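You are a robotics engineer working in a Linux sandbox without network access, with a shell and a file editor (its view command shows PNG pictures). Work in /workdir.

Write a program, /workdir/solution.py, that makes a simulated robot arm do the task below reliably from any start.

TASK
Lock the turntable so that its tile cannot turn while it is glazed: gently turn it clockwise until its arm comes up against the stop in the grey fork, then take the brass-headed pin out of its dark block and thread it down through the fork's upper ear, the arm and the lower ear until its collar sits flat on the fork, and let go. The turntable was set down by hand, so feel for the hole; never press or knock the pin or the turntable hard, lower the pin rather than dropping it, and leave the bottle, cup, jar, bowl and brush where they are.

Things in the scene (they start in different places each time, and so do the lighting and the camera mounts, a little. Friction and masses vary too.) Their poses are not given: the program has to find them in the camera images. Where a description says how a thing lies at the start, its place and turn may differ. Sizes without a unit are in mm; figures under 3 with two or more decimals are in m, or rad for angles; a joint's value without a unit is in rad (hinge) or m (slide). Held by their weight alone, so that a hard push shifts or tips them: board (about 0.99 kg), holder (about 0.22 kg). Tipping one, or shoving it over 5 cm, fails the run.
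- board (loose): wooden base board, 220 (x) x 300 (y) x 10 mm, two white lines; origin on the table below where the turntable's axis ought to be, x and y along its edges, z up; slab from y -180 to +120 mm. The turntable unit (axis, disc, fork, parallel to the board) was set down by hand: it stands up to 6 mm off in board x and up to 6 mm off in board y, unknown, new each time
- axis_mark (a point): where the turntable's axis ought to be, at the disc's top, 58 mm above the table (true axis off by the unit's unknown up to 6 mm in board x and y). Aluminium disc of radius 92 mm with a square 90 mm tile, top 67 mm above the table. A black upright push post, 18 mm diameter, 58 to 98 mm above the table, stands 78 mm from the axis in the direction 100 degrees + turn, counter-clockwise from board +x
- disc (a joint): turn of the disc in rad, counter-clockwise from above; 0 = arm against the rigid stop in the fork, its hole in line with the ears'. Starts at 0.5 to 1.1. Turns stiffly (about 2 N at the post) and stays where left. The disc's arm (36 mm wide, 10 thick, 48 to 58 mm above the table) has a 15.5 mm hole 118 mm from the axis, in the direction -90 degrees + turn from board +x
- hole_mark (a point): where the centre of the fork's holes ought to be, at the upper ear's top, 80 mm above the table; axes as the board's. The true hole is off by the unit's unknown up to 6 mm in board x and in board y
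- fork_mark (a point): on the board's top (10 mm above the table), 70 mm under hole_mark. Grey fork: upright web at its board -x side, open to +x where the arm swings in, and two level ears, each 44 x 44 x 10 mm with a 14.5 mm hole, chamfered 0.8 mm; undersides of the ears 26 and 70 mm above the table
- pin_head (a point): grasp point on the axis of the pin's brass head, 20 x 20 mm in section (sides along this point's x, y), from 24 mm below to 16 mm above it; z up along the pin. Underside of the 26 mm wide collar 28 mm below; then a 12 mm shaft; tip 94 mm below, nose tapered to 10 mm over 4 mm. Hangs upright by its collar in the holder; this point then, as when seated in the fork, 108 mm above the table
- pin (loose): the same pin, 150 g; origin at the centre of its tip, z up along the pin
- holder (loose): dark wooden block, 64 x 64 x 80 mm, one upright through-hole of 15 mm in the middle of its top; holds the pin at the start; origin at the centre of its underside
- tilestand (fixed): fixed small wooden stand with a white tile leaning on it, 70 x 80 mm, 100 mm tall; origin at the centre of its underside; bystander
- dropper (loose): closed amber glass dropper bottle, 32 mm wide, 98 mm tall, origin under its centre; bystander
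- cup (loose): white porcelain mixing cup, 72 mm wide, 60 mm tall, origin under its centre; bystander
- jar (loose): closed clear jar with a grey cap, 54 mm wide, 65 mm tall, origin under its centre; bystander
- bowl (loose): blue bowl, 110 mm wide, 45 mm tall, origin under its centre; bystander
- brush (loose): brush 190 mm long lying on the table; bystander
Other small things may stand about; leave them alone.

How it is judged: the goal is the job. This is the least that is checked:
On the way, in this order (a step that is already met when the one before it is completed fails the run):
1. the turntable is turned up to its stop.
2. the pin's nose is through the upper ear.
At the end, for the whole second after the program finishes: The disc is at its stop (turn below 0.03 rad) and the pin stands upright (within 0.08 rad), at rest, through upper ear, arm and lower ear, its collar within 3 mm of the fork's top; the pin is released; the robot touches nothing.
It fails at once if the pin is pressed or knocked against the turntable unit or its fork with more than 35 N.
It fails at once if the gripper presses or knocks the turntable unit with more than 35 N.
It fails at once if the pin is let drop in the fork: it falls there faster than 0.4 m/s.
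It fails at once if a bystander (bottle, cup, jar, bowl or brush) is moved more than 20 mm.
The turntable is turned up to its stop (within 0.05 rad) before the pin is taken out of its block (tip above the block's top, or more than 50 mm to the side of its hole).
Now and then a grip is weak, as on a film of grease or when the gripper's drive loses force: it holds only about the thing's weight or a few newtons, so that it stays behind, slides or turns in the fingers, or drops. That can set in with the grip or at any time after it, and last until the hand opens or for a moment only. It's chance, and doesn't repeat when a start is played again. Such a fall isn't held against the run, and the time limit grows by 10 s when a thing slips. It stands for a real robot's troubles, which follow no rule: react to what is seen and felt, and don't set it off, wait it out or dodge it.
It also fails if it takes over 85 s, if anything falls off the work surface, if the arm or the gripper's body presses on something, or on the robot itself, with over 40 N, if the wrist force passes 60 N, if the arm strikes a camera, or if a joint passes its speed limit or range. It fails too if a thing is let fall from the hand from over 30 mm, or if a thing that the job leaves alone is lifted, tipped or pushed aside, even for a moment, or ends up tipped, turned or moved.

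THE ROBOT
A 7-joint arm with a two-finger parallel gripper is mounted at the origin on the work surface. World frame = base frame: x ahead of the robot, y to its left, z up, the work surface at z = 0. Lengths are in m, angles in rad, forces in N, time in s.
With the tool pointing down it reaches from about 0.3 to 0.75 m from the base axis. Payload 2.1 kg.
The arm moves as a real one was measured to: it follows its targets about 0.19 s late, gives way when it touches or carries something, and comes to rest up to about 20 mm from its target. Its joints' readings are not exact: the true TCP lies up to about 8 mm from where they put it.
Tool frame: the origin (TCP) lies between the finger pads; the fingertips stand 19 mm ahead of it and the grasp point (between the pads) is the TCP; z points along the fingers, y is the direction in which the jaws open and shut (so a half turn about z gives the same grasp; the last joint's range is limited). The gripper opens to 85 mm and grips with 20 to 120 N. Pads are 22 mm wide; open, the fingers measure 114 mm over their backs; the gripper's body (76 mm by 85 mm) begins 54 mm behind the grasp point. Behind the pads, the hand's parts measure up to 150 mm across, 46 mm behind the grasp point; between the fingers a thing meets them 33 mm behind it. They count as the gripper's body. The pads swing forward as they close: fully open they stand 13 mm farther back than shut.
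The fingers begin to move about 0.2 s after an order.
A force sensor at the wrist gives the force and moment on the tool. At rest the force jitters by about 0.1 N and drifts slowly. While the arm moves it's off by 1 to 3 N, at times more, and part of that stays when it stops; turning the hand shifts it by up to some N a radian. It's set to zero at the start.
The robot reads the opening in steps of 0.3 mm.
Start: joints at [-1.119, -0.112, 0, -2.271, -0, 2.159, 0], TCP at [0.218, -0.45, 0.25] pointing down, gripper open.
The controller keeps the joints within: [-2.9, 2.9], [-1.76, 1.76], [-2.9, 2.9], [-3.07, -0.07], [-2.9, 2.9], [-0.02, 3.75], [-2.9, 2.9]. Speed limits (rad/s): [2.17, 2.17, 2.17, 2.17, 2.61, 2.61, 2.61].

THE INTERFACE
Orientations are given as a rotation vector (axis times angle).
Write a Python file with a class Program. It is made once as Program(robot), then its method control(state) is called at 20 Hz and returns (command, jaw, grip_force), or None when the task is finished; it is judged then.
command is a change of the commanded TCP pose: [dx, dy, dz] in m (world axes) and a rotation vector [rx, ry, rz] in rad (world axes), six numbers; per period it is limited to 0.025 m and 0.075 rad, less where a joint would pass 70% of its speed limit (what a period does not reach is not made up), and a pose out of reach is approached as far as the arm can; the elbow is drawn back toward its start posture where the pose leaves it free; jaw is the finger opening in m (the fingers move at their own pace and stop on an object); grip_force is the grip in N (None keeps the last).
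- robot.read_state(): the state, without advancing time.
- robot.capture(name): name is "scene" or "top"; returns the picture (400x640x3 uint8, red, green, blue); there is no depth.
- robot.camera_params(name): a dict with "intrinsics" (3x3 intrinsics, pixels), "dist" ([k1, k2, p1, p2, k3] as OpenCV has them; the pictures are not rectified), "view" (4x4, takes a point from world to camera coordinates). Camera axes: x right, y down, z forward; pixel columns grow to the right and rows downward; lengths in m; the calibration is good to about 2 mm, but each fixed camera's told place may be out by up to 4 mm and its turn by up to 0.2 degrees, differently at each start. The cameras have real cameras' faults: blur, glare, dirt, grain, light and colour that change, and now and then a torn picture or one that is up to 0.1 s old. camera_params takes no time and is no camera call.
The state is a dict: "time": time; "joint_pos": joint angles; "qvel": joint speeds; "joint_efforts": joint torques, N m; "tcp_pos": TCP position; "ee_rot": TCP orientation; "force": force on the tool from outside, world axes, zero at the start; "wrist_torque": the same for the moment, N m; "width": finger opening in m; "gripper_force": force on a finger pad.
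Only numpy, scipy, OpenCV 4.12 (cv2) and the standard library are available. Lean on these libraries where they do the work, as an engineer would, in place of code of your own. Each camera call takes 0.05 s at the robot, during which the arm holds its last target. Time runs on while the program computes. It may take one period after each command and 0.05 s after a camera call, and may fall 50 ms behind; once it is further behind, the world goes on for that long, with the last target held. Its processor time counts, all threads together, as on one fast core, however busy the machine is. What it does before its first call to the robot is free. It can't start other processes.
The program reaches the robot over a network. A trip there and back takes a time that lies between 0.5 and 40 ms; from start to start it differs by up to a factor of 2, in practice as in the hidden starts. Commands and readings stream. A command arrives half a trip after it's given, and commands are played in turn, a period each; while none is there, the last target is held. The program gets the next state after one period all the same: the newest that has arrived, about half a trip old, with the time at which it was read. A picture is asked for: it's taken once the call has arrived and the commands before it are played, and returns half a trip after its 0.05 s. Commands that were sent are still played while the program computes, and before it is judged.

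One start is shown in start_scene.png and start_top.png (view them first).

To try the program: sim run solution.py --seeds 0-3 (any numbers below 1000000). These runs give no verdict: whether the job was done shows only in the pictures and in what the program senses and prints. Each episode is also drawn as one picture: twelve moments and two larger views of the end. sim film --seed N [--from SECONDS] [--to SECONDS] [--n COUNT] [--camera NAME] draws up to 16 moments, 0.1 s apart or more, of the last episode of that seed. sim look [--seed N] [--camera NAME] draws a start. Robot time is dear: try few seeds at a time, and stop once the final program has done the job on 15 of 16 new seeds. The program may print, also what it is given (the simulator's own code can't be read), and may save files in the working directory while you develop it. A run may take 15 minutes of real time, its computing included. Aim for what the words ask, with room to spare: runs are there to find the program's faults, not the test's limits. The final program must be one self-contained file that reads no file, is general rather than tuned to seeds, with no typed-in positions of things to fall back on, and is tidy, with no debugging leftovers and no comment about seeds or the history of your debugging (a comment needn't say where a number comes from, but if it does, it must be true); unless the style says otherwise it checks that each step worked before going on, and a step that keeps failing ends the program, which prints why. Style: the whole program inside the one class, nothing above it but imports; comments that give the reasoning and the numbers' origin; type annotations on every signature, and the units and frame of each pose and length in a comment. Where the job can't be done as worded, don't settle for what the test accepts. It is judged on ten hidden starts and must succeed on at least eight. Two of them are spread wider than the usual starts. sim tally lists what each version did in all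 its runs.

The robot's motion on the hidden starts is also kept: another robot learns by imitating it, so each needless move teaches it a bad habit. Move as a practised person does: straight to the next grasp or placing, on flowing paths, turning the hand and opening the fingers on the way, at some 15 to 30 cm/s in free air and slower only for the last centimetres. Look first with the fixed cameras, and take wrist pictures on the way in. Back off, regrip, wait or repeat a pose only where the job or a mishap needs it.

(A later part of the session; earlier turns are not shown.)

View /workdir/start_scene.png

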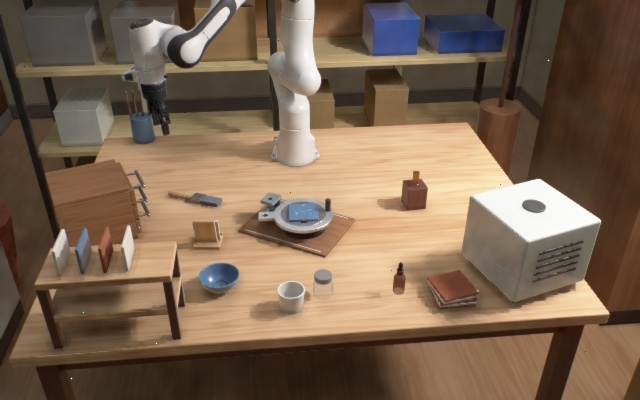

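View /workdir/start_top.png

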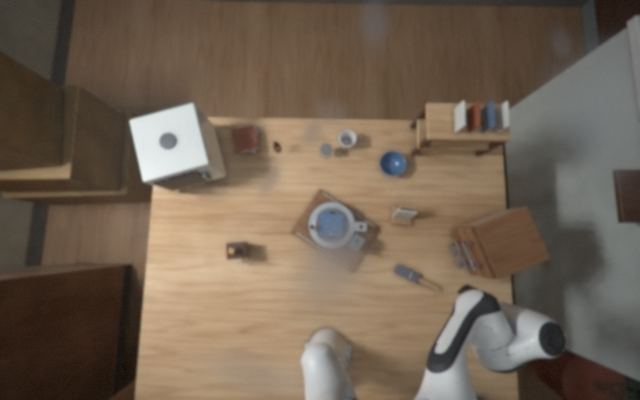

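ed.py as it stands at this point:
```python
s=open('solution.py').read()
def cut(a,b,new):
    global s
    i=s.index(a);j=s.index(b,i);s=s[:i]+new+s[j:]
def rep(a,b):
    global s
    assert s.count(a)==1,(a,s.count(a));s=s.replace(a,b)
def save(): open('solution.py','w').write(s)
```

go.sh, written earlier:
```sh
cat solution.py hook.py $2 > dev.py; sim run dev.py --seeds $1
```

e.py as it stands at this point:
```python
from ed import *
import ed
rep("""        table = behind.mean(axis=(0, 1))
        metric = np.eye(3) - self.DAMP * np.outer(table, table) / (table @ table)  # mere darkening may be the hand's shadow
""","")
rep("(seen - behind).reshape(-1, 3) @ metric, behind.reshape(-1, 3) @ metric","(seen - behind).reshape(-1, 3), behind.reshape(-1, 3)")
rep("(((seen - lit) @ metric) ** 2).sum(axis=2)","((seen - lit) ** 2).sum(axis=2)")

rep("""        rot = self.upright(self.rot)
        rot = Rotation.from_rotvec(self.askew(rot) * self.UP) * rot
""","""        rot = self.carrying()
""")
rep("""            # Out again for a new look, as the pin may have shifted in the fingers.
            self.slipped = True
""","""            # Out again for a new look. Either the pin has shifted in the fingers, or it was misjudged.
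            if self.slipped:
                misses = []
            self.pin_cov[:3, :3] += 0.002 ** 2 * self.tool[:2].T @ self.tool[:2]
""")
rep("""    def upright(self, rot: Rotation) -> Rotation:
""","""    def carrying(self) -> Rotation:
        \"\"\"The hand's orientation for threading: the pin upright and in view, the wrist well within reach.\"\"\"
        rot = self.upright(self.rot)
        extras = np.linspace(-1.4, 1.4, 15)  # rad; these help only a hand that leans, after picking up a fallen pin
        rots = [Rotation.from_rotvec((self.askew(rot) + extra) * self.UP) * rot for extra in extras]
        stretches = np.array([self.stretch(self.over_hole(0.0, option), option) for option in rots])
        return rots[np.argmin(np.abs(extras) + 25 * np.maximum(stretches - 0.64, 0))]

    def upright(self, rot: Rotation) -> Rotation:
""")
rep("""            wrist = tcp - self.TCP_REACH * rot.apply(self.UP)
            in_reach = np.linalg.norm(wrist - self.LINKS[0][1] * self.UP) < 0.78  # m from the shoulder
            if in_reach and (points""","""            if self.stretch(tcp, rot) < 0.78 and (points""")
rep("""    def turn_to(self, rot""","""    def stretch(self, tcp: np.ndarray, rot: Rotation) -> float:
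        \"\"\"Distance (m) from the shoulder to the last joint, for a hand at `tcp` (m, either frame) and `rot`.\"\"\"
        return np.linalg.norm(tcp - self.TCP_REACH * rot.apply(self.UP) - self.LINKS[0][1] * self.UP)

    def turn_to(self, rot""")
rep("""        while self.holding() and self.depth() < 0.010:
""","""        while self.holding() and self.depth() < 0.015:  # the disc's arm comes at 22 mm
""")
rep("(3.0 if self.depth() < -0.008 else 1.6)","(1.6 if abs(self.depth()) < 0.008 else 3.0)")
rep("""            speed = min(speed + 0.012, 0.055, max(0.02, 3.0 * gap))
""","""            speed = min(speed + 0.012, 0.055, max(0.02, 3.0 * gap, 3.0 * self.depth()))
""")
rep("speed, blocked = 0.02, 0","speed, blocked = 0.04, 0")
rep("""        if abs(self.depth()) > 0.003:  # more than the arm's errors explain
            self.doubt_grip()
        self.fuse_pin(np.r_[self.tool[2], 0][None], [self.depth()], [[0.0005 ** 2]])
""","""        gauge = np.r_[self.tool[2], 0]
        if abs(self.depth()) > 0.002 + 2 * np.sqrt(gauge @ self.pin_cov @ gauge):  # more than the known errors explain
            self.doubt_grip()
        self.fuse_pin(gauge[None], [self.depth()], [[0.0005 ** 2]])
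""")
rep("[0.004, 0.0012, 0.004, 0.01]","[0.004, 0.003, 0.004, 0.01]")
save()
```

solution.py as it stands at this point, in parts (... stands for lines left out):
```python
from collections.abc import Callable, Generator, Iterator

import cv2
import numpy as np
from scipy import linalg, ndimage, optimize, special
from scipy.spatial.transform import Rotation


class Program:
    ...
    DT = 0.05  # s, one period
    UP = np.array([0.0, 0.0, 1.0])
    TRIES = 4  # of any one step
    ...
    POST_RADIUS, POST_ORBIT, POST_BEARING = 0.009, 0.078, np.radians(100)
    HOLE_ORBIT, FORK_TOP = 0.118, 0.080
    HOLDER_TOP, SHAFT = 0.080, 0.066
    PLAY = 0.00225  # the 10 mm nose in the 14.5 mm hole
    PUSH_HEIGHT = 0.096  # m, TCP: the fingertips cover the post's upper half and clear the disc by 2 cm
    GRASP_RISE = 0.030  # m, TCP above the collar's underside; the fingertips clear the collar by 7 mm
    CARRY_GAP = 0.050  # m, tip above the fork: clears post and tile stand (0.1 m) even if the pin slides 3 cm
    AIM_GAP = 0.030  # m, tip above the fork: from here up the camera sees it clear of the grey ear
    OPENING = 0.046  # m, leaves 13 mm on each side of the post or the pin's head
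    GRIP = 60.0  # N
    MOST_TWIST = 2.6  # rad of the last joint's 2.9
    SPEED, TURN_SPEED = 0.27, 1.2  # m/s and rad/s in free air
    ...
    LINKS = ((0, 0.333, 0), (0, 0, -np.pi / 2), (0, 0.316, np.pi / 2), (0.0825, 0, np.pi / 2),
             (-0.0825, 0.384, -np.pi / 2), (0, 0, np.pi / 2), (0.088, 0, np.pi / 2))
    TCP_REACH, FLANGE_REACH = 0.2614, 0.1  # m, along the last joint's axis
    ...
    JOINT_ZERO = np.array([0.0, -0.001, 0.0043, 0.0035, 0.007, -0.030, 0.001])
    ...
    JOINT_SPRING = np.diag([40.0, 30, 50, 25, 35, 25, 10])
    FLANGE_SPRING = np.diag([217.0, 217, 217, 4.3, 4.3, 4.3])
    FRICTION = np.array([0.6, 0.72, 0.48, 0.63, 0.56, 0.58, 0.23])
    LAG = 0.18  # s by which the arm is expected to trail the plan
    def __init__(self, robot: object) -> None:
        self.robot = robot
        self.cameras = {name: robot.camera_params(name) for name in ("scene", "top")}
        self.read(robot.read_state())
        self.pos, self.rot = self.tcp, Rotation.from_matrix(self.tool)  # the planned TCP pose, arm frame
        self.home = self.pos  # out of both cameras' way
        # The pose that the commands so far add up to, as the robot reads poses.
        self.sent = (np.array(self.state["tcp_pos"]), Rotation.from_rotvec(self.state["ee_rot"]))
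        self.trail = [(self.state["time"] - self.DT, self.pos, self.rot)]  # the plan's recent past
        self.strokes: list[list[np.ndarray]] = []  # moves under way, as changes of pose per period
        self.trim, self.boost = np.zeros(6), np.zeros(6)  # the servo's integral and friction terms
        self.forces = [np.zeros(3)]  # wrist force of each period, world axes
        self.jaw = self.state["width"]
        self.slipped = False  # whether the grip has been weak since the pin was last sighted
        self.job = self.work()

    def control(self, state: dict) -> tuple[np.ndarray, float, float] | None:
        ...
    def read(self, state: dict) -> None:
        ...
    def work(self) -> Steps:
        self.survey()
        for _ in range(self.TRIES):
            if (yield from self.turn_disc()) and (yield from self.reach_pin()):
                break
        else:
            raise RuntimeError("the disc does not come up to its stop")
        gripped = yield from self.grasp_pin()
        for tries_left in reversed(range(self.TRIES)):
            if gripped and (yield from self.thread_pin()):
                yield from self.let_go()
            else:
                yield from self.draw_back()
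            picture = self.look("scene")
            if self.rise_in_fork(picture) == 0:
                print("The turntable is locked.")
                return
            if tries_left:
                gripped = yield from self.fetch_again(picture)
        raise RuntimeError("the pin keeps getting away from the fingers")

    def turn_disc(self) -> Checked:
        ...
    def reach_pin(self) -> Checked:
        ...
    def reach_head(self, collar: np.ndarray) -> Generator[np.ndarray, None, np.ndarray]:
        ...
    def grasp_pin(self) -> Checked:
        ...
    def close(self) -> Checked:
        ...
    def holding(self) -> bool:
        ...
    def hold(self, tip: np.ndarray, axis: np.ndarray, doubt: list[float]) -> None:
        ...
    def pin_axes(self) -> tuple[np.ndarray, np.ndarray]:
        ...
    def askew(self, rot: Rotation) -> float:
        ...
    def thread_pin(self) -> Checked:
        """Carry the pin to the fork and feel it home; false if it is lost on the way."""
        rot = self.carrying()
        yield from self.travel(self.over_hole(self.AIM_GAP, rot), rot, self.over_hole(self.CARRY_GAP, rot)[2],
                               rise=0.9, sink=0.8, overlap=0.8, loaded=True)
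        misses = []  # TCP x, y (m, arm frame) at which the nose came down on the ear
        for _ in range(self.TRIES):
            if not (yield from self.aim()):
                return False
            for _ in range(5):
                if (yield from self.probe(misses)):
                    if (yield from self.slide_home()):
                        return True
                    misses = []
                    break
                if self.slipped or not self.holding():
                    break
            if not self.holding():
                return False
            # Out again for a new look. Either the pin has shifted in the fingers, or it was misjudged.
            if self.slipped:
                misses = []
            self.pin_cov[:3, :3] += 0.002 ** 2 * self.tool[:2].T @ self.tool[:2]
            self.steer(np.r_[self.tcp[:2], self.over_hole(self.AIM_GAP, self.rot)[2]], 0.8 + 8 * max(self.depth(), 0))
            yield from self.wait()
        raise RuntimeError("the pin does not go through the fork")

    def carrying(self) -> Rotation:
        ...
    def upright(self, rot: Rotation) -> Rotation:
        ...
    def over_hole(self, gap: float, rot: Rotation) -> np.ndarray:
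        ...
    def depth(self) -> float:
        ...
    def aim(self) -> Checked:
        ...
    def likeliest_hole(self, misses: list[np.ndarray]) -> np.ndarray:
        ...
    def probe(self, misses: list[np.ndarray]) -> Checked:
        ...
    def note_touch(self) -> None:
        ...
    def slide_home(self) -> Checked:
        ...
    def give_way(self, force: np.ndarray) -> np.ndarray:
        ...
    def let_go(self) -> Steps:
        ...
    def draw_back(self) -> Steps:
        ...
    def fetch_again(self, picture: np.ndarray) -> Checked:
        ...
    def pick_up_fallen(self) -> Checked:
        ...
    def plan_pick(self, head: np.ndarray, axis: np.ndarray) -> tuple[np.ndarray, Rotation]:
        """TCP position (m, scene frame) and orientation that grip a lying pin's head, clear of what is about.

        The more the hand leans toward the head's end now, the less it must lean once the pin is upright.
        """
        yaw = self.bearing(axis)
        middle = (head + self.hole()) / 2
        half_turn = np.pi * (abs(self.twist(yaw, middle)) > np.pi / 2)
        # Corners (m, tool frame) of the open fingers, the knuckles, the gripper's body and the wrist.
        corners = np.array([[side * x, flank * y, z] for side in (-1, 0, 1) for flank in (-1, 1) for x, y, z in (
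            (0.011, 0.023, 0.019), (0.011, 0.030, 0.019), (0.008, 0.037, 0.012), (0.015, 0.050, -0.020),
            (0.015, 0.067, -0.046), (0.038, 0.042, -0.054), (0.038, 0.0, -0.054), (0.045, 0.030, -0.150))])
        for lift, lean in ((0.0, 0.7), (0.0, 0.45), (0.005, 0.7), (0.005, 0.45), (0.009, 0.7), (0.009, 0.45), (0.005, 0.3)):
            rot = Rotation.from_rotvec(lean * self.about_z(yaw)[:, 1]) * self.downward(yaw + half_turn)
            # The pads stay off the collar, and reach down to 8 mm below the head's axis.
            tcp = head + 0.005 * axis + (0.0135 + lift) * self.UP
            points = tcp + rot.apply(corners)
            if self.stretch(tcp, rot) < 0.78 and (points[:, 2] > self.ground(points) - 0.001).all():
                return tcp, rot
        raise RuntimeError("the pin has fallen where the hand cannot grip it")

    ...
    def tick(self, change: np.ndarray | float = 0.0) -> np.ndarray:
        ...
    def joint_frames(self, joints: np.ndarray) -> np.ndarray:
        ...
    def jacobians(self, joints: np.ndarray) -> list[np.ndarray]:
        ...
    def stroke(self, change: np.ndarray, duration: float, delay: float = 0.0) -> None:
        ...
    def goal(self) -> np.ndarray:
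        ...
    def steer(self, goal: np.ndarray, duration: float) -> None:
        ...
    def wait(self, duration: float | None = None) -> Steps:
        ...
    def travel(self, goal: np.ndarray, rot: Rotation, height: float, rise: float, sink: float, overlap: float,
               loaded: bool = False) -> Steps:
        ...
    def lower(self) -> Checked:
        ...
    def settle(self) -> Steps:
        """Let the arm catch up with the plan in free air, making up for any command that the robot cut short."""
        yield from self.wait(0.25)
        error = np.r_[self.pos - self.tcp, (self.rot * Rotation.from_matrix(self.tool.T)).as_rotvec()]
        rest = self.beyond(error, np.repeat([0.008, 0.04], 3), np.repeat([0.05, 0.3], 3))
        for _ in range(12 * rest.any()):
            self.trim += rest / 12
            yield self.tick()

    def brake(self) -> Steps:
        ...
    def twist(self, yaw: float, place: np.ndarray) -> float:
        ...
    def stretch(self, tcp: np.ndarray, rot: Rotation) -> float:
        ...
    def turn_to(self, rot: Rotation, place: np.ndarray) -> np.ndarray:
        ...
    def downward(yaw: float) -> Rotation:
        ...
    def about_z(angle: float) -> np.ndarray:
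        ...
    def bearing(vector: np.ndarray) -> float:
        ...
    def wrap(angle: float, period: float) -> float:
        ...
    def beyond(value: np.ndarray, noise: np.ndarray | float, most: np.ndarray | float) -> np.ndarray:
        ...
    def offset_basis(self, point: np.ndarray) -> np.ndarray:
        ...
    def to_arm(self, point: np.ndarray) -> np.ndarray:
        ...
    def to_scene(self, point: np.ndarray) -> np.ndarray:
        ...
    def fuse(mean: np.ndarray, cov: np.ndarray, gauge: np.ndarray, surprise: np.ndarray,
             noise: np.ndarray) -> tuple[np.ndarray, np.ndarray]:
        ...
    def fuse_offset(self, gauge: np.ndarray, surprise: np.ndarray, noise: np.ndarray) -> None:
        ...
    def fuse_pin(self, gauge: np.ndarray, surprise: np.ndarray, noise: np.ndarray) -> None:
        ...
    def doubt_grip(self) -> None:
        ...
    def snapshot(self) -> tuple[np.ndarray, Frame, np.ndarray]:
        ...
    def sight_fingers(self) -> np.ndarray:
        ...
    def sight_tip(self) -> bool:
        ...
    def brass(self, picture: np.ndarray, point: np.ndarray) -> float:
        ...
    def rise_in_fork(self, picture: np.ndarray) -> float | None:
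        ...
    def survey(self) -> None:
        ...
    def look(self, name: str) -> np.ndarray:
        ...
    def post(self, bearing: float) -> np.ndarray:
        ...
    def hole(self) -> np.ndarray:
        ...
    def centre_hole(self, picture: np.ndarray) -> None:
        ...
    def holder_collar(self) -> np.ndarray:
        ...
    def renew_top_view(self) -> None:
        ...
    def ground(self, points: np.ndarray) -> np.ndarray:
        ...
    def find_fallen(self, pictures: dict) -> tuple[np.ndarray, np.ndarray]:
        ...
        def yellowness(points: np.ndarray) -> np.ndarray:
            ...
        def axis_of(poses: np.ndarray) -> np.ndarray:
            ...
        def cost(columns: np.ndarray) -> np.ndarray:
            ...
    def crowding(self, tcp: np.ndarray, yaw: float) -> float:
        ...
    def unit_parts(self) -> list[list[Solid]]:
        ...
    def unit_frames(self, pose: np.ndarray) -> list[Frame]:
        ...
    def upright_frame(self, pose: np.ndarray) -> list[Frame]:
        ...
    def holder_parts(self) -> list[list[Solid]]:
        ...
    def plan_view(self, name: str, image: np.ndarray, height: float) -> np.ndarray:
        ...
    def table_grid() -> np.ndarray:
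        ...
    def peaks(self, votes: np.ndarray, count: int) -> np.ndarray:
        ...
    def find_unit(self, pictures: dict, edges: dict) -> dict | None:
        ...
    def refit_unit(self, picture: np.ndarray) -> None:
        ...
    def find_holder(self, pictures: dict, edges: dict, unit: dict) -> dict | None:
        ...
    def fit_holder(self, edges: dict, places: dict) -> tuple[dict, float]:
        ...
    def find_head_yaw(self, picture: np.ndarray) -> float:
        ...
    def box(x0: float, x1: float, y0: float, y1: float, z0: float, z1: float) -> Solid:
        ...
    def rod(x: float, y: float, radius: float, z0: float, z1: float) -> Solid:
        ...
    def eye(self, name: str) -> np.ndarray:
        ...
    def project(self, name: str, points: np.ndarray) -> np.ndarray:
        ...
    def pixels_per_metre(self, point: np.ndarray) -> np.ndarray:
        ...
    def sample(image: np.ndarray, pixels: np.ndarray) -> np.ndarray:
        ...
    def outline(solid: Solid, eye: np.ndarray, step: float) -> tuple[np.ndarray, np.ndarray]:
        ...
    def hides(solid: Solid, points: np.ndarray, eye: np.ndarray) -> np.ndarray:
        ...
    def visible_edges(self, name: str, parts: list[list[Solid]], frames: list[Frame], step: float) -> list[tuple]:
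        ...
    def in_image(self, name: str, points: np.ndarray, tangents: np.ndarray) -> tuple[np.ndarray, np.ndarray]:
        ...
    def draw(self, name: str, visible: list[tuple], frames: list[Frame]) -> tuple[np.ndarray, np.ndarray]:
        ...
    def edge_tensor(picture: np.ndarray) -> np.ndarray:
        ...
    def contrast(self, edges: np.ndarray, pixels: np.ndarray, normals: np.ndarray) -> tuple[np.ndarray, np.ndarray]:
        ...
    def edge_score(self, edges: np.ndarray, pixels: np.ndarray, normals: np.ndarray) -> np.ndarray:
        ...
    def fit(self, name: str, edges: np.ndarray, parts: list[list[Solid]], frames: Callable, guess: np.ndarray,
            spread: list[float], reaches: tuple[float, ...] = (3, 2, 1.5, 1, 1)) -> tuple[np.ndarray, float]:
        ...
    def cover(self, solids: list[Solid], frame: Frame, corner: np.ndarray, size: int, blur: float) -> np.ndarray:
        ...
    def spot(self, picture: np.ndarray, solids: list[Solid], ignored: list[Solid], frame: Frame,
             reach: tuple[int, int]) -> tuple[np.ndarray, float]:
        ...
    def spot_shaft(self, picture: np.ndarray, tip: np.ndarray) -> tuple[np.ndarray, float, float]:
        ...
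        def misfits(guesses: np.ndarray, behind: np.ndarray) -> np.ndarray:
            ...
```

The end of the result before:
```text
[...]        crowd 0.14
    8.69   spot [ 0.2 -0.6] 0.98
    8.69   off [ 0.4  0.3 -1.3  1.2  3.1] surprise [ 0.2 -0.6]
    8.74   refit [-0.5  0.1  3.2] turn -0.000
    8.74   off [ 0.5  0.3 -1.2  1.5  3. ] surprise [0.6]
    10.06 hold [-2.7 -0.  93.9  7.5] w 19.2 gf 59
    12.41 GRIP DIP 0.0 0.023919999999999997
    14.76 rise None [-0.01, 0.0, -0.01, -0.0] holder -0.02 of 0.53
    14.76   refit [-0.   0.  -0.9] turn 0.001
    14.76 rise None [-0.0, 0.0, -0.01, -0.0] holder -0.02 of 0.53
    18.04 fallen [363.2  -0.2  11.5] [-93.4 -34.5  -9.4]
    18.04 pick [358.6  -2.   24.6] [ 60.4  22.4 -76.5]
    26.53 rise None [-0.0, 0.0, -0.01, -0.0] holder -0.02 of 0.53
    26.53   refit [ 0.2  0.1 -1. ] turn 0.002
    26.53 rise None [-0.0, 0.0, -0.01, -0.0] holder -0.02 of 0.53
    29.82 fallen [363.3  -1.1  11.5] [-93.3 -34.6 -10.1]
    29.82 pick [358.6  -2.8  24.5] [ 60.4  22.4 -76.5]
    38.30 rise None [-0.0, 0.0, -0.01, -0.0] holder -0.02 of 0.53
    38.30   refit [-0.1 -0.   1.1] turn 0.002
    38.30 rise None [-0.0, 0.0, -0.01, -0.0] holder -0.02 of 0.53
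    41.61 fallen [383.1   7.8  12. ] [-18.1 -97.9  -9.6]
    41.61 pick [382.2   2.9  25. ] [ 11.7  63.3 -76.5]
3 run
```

```bash
cd /workdir && sim film --seed 1 --from 22 --to 45 --n 12; sim film --seed 11 --from 19 --to 44.7 --n 12
```

```text
picture: /workdir/pics/part_0_1.png
picture: /workdir/pics/part_1_11.png
```

View /workdir/pics/part_0_1.png

View /workdir/pics/part_1_11.png

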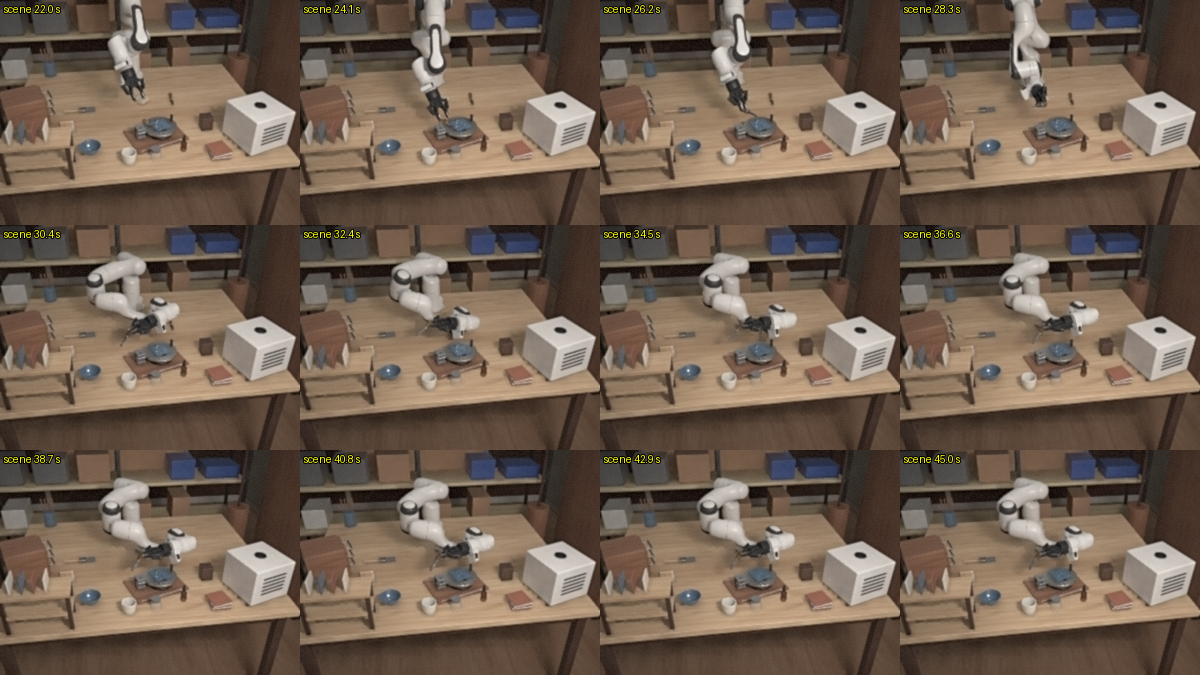

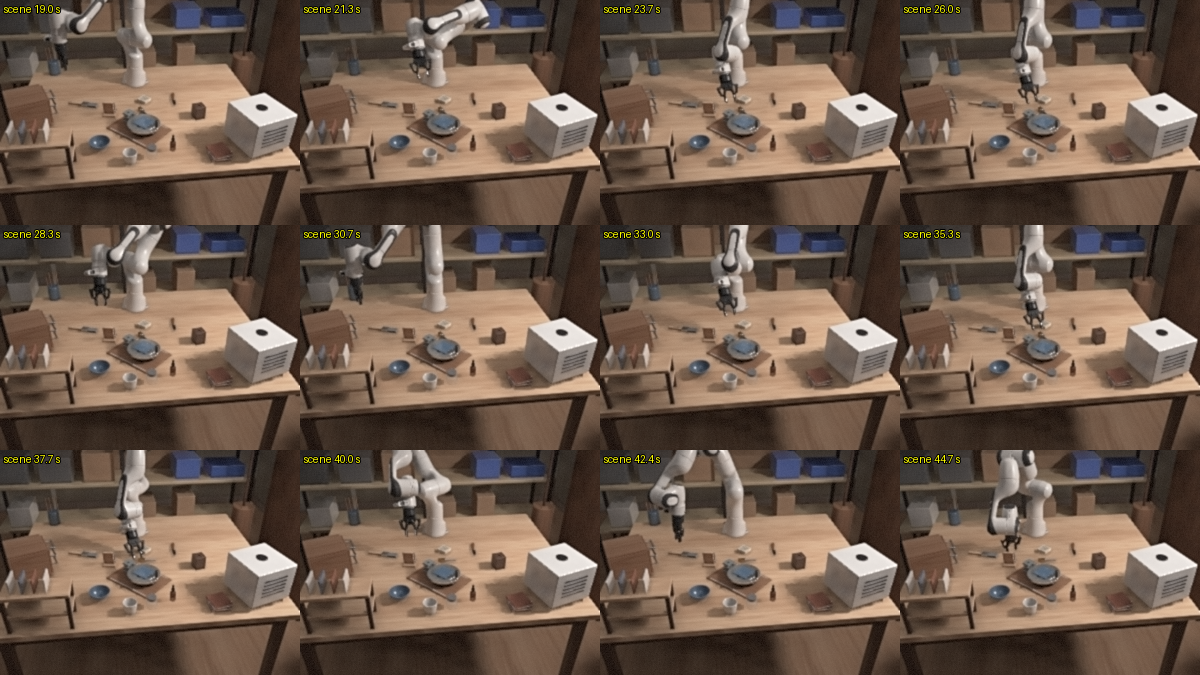

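```bash
cd /workdir && cat > t18.py <<'EOF'
import pickle,numpy as np,sys
from solution import Program
from scipy.spatial.transform import Rotation as R
np.set_printoptions(precision=2,suppress=True,linewidth=200)
p=Program.__new__(Program)
for id in ('21148','45706','53434'):
    d=pickle.load(open(f'data/s_{id}.pkl','rb')); L=[l[0] for l in d['log']]
    Q=np.array([s['joint_pos'] for s in L]); q0=Q[0]
    print(id,len(L),'min',Q.min(0),'max',Q.max(0))
    for g in (0,.005,.01,.02,.05,.2):
        q=q0.copy();E=[]
        for s,qq in zip(L,Q):
            t=p.joint_frames(qq)[-1];w=p.joint_frames(q)[-1]
            e=np.r_[t[:3,3]+.2614*t[:3,2]-w[:3,3]-.2614*w[:3,2],R.from_matrix(t[:3,:3]@w[:3,:3].T).as_rotvec()]
            J=p.jacobians(q)[0];inv=np.linalg.pinv(J)
            q=q+inv@e+g*(np.eye(7)-inv@J)@(q0-q);E.append(q-qq)
        print(g,np.abs(E).max(0))
EOF
python3 t18.py
```

```text
21148 632 min [-1.12 -0.3  -0.38 -2.58 -0.26  1.39 -2.56] max [ 0.05  0.95  0.48 -0.92  1.26  2.54  1.66]
0 [0.86 0.24 0.94 0.04 0.36 0.32 0.17]
0.005 [0.59 0.1  0.63 0.02 0.23 0.18 0.13]
0.01 [0.55 0.09 0.59 0.02 0.21 0.16 0.11]
0.02 [0.53 0.11 0.56 0.02 0.19 0.18 0.1 ]
0.05 [0.57 0.19 0.6  0.03 0.31 0.26 0.15]
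0.2 [0.85 0.78 0.91 0.1  1.24 0.55 0.73]
45706 1392 min [-1.65 -0.67 -0.53 -2.83 -1.    1.82 -0.  ] max [ 0.73  0.65  1.92 -1.5   0.72  3.05  2.59]
0 [0.58 0.11 0.6  0.02 0.36 0.19 0.2 ]
0.005 [0.58 0.21 0.64 0.02 0.42 0.2  0.3 ]
0.01 [0.56 0.3  0.62 0.03 0.63 0.2  0.47]
0.02 [0.56 0.35 0.62 0.04 0.77 0.19 0.59]
0.05 [0.58 0.38 0.64 0.04 0.98 0.18 0.74]
0.2 [0.66 0.36 0.65 0.03 1.09 0.17 0.83]
53434 1127 min [-1.12 -0.37 -0.59 -2.72 -0.35  1.16 -2.25] max [ 0.53  1.22  0.44 -0.47  1.9   2.89  2.21]
0 [0.37 0.05 0.42 0.02 0.27 0.03 0.16]
0.005 [0.32 0.05 0.41 0.07 0.33 0.05 0.14]
0.01 [0.33 0.05 0.38 0.08 0.31 0.08 0.13]
0.02 [0.46 0.04 0.48 0.08 0.32 0.12 0.12]
0.05 [0.62 0.09 0.64 0.13 0.3  0.14 0.15]
0.2 [0.79 0.28 0.81 0.44 0.47 0.17 0.16]
```

```bash
cd /workdir && cat > t18.py <<'EOF'
import pickle,numpy as np,sys
from solution import Program
from scipy.spatial.transform import Rotation as R
np.set_printoptions(precision=2,suppress=True,linewidth=200)
p=Program.__new__(Program)
D=[np.array([l[0]['joint_pos'] for l in pickle.load(open(f'data/s_{id}.pkl','rb'))['log']])[::2] for id in ('21148','45706','53434')]
for m in ([0,0,1,0,0,0,0],[0,1,1,1,1,1,0],[0,1,1,1,1,1,1],[1,1,1,1,1,1,1]):
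  for z in (0,1):
   if z and not m[0]: continue
   for g in (.01,.02,.04,.1,.3):
    out=[]
    for Q in D:
        q0=Q[0].copy();q=q0.copy();E=[]
        if z:q0[0]=0
        for qq in Q:
            t=p.joint_frames(qq)[-1];w=p.joint_frames(q)[-1]
            e=np.r_[t[:3,3]+.2614*t[:3,2]-w[:3,3]-.2614*w[:3,2],R.from_matrix(t[:3,:3]@w[:3,:3].T).as_rotvec()]
            J=p.jacobians(q)[0];inv=np.linalg.pinv(J)
            q=q+inv@e+g*(np.eye(7)-inv@J)@((q0-q)*m);E.append(q-qq)
        out.append(np.abs(E).max())
    print(m,z,g,np.array(out))
EOF
python3 t18.py
```

```text
[0, 0, 1, 0, 0, 0, 0] 0 0.01 [0.46 1.15 0.33]
[0, 0, 1, 0, 0, 0, 0] 0 0.02 [0.33 1.37 0.31]
[0, 0, 1, 0, 0, 0, 0] 0 0.04 [0.3  1.54 0.61]
[0, 0, 1, 0, 0, 0, 0] 0 0.1 [0.37 1.67 0.46]
[0, 0, 1, 0, 0, 0, 0] 0 0.3 [0.37 1.92 0.5 ]
[0, 1, 1, 1, 1, 1, 0] 0 0.01 [0.37 1.21 0.44]
[0, 1, 1, 1, 1, 1, 0] 0 0.02 [0.26 1.39 0.4 ]
[0, 1, 1, 1, 1, 1, 0] 0 0.04 [0.12 1.52 0.17]
[0, 1, 1, 1, 1, 1, 0] 0 0.1 [0.1  0.25 0.16]
[0, 1, 1, 1, 1, 1, 0] 0 0.3 [0.32 2.05 0.41]
[0, 1, 1, 1, 1, 1, 1] 0 0.01 [0.3  1.38 3.13]
[0, 1, 1, 1, 1, 1, 1] 0 0.02 [0.25 1.49 3.1 ]
[0, 1, 1, 1, 1, 1, 1] 0 0.04 [0.25 1.42 0.67]
[0, 1, 1, 1, 1, 1, 1] 0 0.1 [0.55 1.04 0.45]
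[0, 1, 1, 1, 1, 1, 1] 0 0.3 [1.36 1.06 0.62]
[1, 1, 1, 1, 1, 1, 1] 0 0.01 [0.66 0.64 0.48]
[1, 1, 1, 1, 1, 1, 1] 0 0.02 [0.61 0.62 0.47]
[1, 1, 1, 1, 1, 1, 1] 0 0.04 [0.58 0.77 0.47]
[1, 1, 1, 1, 1, 1, 1] 0 0.1 [0.61 0.98 0.64]
[1, 1, 1, 1, 1, 1, 1] 0 0.3 [1.06 1.08 0.79]
[1, 1, 1, 1, 1, 1, 1] 1 0.01 [0.39 1.49 3.12]
[1, 1, 1, 1, 1, 1, 1] 1 0.02 [ 0.44  1.58 63.24]
[1, 1, 1, 1, 1, 1, 1] 1 0.04 [0.39 1.71 1.08]
[1, 1, 1, 1, 1, 1, 1] 1 0.1 [0.38 1.89 0.61]
[1, 1, 1, 1, 1, 1, 1] 1 0.3 [0.53 1.94 0.61]
```

```bash
cd /workdir && cat > e.py <<'EOF'
from ed import *
cut("    def carrying(self)","    def upright(self",'''    def carrying(self) -> Rotation:
        """The hand's orientation for threading: the pin upright, and the jaws so that it is seen well."""
        rot = self.upright(self.rot)
        if abs(self.pin[3]) < 0.2:
            return Rotation.from_rotvec(self.askew(rot) * self.UP) * rot
        # After picking up a fallen pin the hand leans, which the arm manages only in some directions.
        options = [Rotation.from_rotvec(turn * self.UP) * rot for turn in np.arange(-8, 8) * np.pi / 8]
        return min(options, key=lambda option: abs(self.askew(option)) + 0.2 * (option * self.rot.inv()).magnitude()
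                   + 20 * self.strain(self.over_hole(0.0, option), option))

''')
cut("    def stretch(self","    def turn_to(self",'''    def strain(self, tcp: np.ndarray, rot: Rotation) -> float:
        """Rehearse a move to `tcp` (m, arm frame) and `rot`; 0 if it is easy, else by how many rad it is not.

        Easy means that every joint keeps 0.25 rad from its limits, the elbow stays bent, and no joint races.
        """
        low, high = np.array([[-2.65, -1.5, -2.65, -2.82, -2.65, 0.25, -2.65], [2.65, 1.5, 2.65, -0.7, 2.65, 3.5, 2.65]])
        joints, turn, worst = np.array(self.state["joint_pos"]), self.turn_to(rot, tcp), 0.0
        for share in np.minimum(np.arange(1, 41) / 30, 1):  # steps of about 0.1 s
            wrist = self.joint_frames(joints)[-1, :3]
            error = np.r_[self.pos + share * (tcp - self.pos) - wrist @ [0, 0, self.TCP_REACH, 1],
                          (Rotation.from_rotvec(share * turn) * self.rot * Rotation.from_matrix(wrist[:, :3].T)).as_rotvec()]
            # As in recorded moves, joints 2 to 6 drift back to their start angles in about a second.
            drift = 0.1 * (self.posture - joints) * [0, 1, 1, 1, 1, 1, 0]
            jacobian = self.jacobians(joints)[0]
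            step = drift + np.linalg.pinv(jacobian) @ (error - jacobian @ drift)
            joints = joints + step
            worst = max(worst, *(low - joints), *(joints - high), *(np.abs(step) - 0.16))
        return worst

''')
rep("""        self.home = self.pos  # out of both cameras' way
""","""        self.home, self.posture = self.pos, np.array(self.state["joint_pos"])  # out of both cameras' way
""")
cut("        middle = (head + self.hole()) / 2\n","        # Corners (m","")
cut("        for lift, lean in (","        raise RuntimeError(\"the pin has fallen where",'''        half_turns = sorted((0, np.pi), key=lambda turn: abs(self.twist(yaw + turn, head)))
        for lift, lean, half_turn in product((0.0, 0.005, 0.009), (0.7, 0.45, 0.2), half_turns):
            rot = Rotation.from_rotvec(lean * self.about_z(yaw)[:, 1]) * self.downward(yaw + half_turn)
            # The pads stay off the collar, and reach down to 8 mm below the head's axis.
            tcp = head + 0.005 * axis + (0.0135 + lift) * self.UP
            points = tcp + rot.apply(corners)
            if (points[:, 2] > self.ground(points) - 0.001).all() and self.strain(self.to_arm(tcp), rot) == 0:
                return tcp, rot
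''')
rep("from collections.abc import Callable, Generator, Iterator\n","from collections.abc import Callable, Generator, Iterator\nfrom itertools import product\n")
cut("        error = np.r_[self.pos - self.tcp, (self.rot * Rotation.from_matrix(self.tool.T)).as_rotvec()]\n        rest","    def brake",'''        for _ in range(self.TRIES):
            error = np.r_[self.pos - self.tcp, (self.rot * Rotation.from_matrix(self.tool.T)).as_rotvec()]
            rest = self.beyond(error, np.repeat([0.008, 0.04], 3), np.repeat([0.05, 0.3], 3))
            if not rest.any():
                return
            for _ in range(12):
                self.trim += rest / 12
                yield self.tick()
            yield from self.wait(0.3)
        raise RuntimeError("the arm does not reach the pose that it needs")

''')
save()
EOF
python3 e.py && cat >> hook.py <<'EOF'
    def carrying(s):
        r=super().carrying()
        if abs(s.pin[3])>.2: s.say('carry',r.apply(s.UP)*100,'askew %.2f strain %.2f'%(s.askew(r),s.strain(s.over_hole(0,r),r)))
        return r
EOF
bash go.sh 1,11 d1.py | grep -v "spot \|off \["
```

```text
seed 1: ran (35.67 s, 1.12 s of it while the program computed)
  {'wrist_N': 6.59, 'joint_speed': 0.61}
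    8.82   refit [-0.5 -0.5 -0.2] turn -0.016
    10.14 hold [-1.4  0.  94.8  3.2] w 20.3 gf 59
    12.54 GRIP DIP 0.0 0.023659999999999997
    14.34 rise None [-0.02, -0.1, -0.03, -0.01] holder -0.03 of 0.25
    14.34   refit [-0.2 -0.2  1.2] turn -0.023
    14.34 rise None [-0.02, -0.1, -0.03, -0.01] holder -0.03 of 0.25
    18.26 fallen [604.4  21.5  69.8] [-92.2 -38.   -7.4]
    18.26 pick [599.8  19.6  83. ] [ 59.6  24.6 -76.5]
    25.30 hold [-66.7   0.   66.  944.8] w 18.7 gf 60
    25.30 carry [ 81.   -0.1 -58.6] askew 0.96 strain 0.00
    29.80   shaft [-2.6  4.2] lean 0.025 q 0.96
    29.80   pin [-83.7   6.3  71.3 994.4] moved [ -5.7  -6.3 -16.9]
    Giving up: the arm does not reach the pose that it needs.
    id 53434
seed 11: ran (19.95 s, 0.87 s of it while the program computed)
  {'wrist_N': 6.09, 'joint_speed': 0.36}
       crowd 0.14
       crowd 0.11
       crowd 0.14
    8.73   refit [-0.5  0.1  3.3] turn -0.000
    10.05 hold [-2.7 -0.  93.8  7.6] w 19.2 gf 59
    12.45 GRIP DIP 0.0 0.023919999999999997
    14.35 rise None [0.0, 0.0, -0.01, 0.01] holder -0.02 of 0.53
    14.35   refit [ 0.   0.  -0.3] turn -0.001
    14.35 rise None [0.0, 0.0, -0.01, 0.01] holder -0.02 of 0.53
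    17.64 fallen [358.8  -8.   11.4] [-90.1 -42.2  -9.7]
    Giving up: the pin has fallen where the hand cannot grip it.
    id 56161
2 run
```

```bash
cd /workdir && cat > t19.py <<'EOF'
import pickle,numpy as np,sys
np.set_printoptions(precision=2,suppress=True,linewidth=200)
d=pickle.load(open(f'data/s_{sys.argv[1]}.pkl','rb'))
for l in d['log'][::6]:
    s=l[0]
    if float(sys.argv[2])<s['time']<float(sys.argv[3]): print('%.1f'%s['time'],np.array(s['joint_pos']),(l[1]-s['tcp_pos'])*1e3,l[3]*1e3,np.array(s['force']))
EOF
python3 t19.py 53434 25 40
```

```text
25.3 [ 0.17  0.34 -0.11 -2.25  2.05  2.92  0.84] [-1.91  1.38 -1.02] [-4.48 -6.44  0.99] [-0.3  -0.07  0.3 ]
25.7 [ 0.19  0.34 -0.13 -2.25  2.05  2.91  0.85] [-1.73  1.17 10.45] [-7.9  -8.62  5.43] [-0.15 -0.34 -0.12]
26.0 [ 0.2   0.32 -0.14 -2.26  1.95  2.92  0.95] [-0.69  1.03 44.65] [-7.35 -9.73 13.9 ] [-0.25 -0.13 -2.26]
26.3 [ 0.21  0.19 -0.13 -2.31  1.67  2.96  1.24] [-5.88  3.87 44.26] [-7.03 -7.41 13.43] [ 0.27  0.35 -1.61]
26.6 [ 0.21  0.06 -0.13 -2.38  1.36  2.97  1.54] [-1.96 -0.66 17.18] [-3.63 -9.12  8.48] [-0.34 -0.27 -0.66]
26.9 [ 0.21  0.01 -0.12 -2.41  1.19  2.99  1.59] [ 5.7  -3.26  1.71] [  5.63 -10.09   4.61] [-0.68  0.6  -0.48]
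27.2 [ 0.21  0.03 -0.11 -2.41  1.01  3.04  1.47] [ 6.52 -4.6   0.89] [  7.51 -10.4    4.79] [-0.91  0.72 -0.42]
27.5 [ 0.2   0.06 -0.1  -2.42  0.81  3.12  1.31] [ 4.82 -2.88  3.13] [ 5.1  -9.06  6.36] [ 0.7  -0.72 -0.39]
27.8 [ 0.19  0.07 -0.1  -2.44  0.57  3.21  1.2 ] [ 6.11 -2.8   2.74] [ 6.08 -6.87  8.33] [-0.36  0.62 -0.12]
28.1 [ 0.25  0.1  -0.19 -2.46  0.36  3.3   1.04] [6.46 0.18 2.07] [ 6.75 -2.49  9.81] [ 0.94  0.92 -0.24]
28.4 [ 0.3   0.14 -0.25 -2.47  0.23  3.41  0.81] [ 5.69 -4.01  1.38] [ 6.83 -4.11 10.88] [ 0.06 -0.44 -1.65]
28.7 [ 0.3   0.18 -0.29 -2.48  0.07  3.52  0.59] [ 5.01 -2.22  0.51] [ 7.26 -3.26 11.79] [-0.95  0.27 -0.47]
29.0 [ 0.26  0.23 -0.31 -2.48 -0.1   3.63  0.38] [ 5.77 -1.74 -7.8 ] [10.54 -1.28 11.93] [ 0.71 -0.18 -0.47]
29.3 [ 0.09  0.28 -0.17 -2.46 -0.15  3.71  0.16] [ 2.87 -1.75 -4.02] [10.3   0.78 13.09] [-1.06 -0.24 -1.4 ]
29.6 [-0.16  0.31  0.11 -2.45 -0.06  3.72 -0.02] [-1.63  0.35 -0.73] [ 4.1   0.56 13.87] [ 0.74 -0.22 -1.03]
30.0 [-0.17  0.31  0.14 -2.45 -0.02  3.72 -0.04] [-2.15 -0.32  1.81] [ 1.07  0.26 15.25] [-0.05  0.62 -1.1 ]
30.3 [-0.17  0.3   0.14 -2.45 -0.02  3.73 -0.04] [-3.69  3.91  5.95] [-1.07  1.36 16.2 ] [ 0.28  0.58 -0.91]
30.6 [-0.14  0.27  0.12 -2.45 -0.02  3.73 -0.04] [-6.65 -1.21 -9.94] [-1.38  0.06  7.02] [ 0.22  0.57 -0.31]
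30.9 [-0.13  0.27  0.11 -2.45 -0.02  3.73 -0.04] [-6.56  0.85 -9.84] [-2.29  0.61  4.71] [-0.12  0.14 -0.72]
31.2 [-0.13  0.27  0.11 -2.45 -0.02  3.73 -0.04] [-6.57  0.79 -9.84] [-3.44  1.09  2.53] [-0.07  0.61 -0.88]
31.5 [-0.13  0.27  0.11 -2.45 -0.02  3.73 -0.04] [-6.57  0.12 -9.8 ] [-4.61  0.79  1.05] [-0.34  0.33 -0.81]
31.8 [-0.13  0.27  0.1  -2.45 -0.02  3.73 -0.04] [-6.55  0.59 -9.75] [-5.78  1.2  -0.69] [-0.27  0.35 -1.  ]
32.1 [-0.13  0.27  0.1  -2.45 -0.02  3.73 -0.03] [-6.56  0.26 -9.71] [-6.95  1.22 -2.74] [-0.36  0.42 -1.08]
32.4 [-0.12  0.27  0.1  -2.45 -0.02  3.73 -0.03] [-6.55  0.35 -9.69] [-8.12  1.35 -4.2 ] [-0.25  0.36 -1.07]
32.7 [-0.12  0.27  0.1  -2.45 -0.02  3.73 -0.03] [-6.55  0.29 -9.66] [-9.29  1.47 -5.91] [-0.35  0.4  -0.87]
33.0 [-0.12  0.27  0.1  -2.45 -0.02  3.73 -0.03] [-6.55  0.27 -9.66] [-10.46   1.55  -7.91] [-0.42  0.39 -0.75]
33.3 [-0.12  0.27  0.1  -2.45 -0.02  3.73 -0.03] [-6.48  0.25 -9.54] [-11.61   1.65  -9.32] [-0.29  0.4  -0.84]
33.6 [-0.12  0.27  0.1  -2.45 -0.02  3.73 -0.03] [-6.48  0.2  -9.54] [-12.78   1.71 -11.01] [-0.4   0.37 -0.93]
33.9 [-0.12  0.27  0.1  -2.45 -0.02  3.73 -0.03] [-6.47  0.22 -9.51] [-13.95   1.8  -12.94] [-0.34  0.38 -0.87]
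34.2 [-0.12  0.27  0.1  -2.45 -0.02  3.73 -0.03] [-6.42  0.2  -9.45] [-15.1    1.87 -14.35] [-0.42  0.32 -0.98]
```

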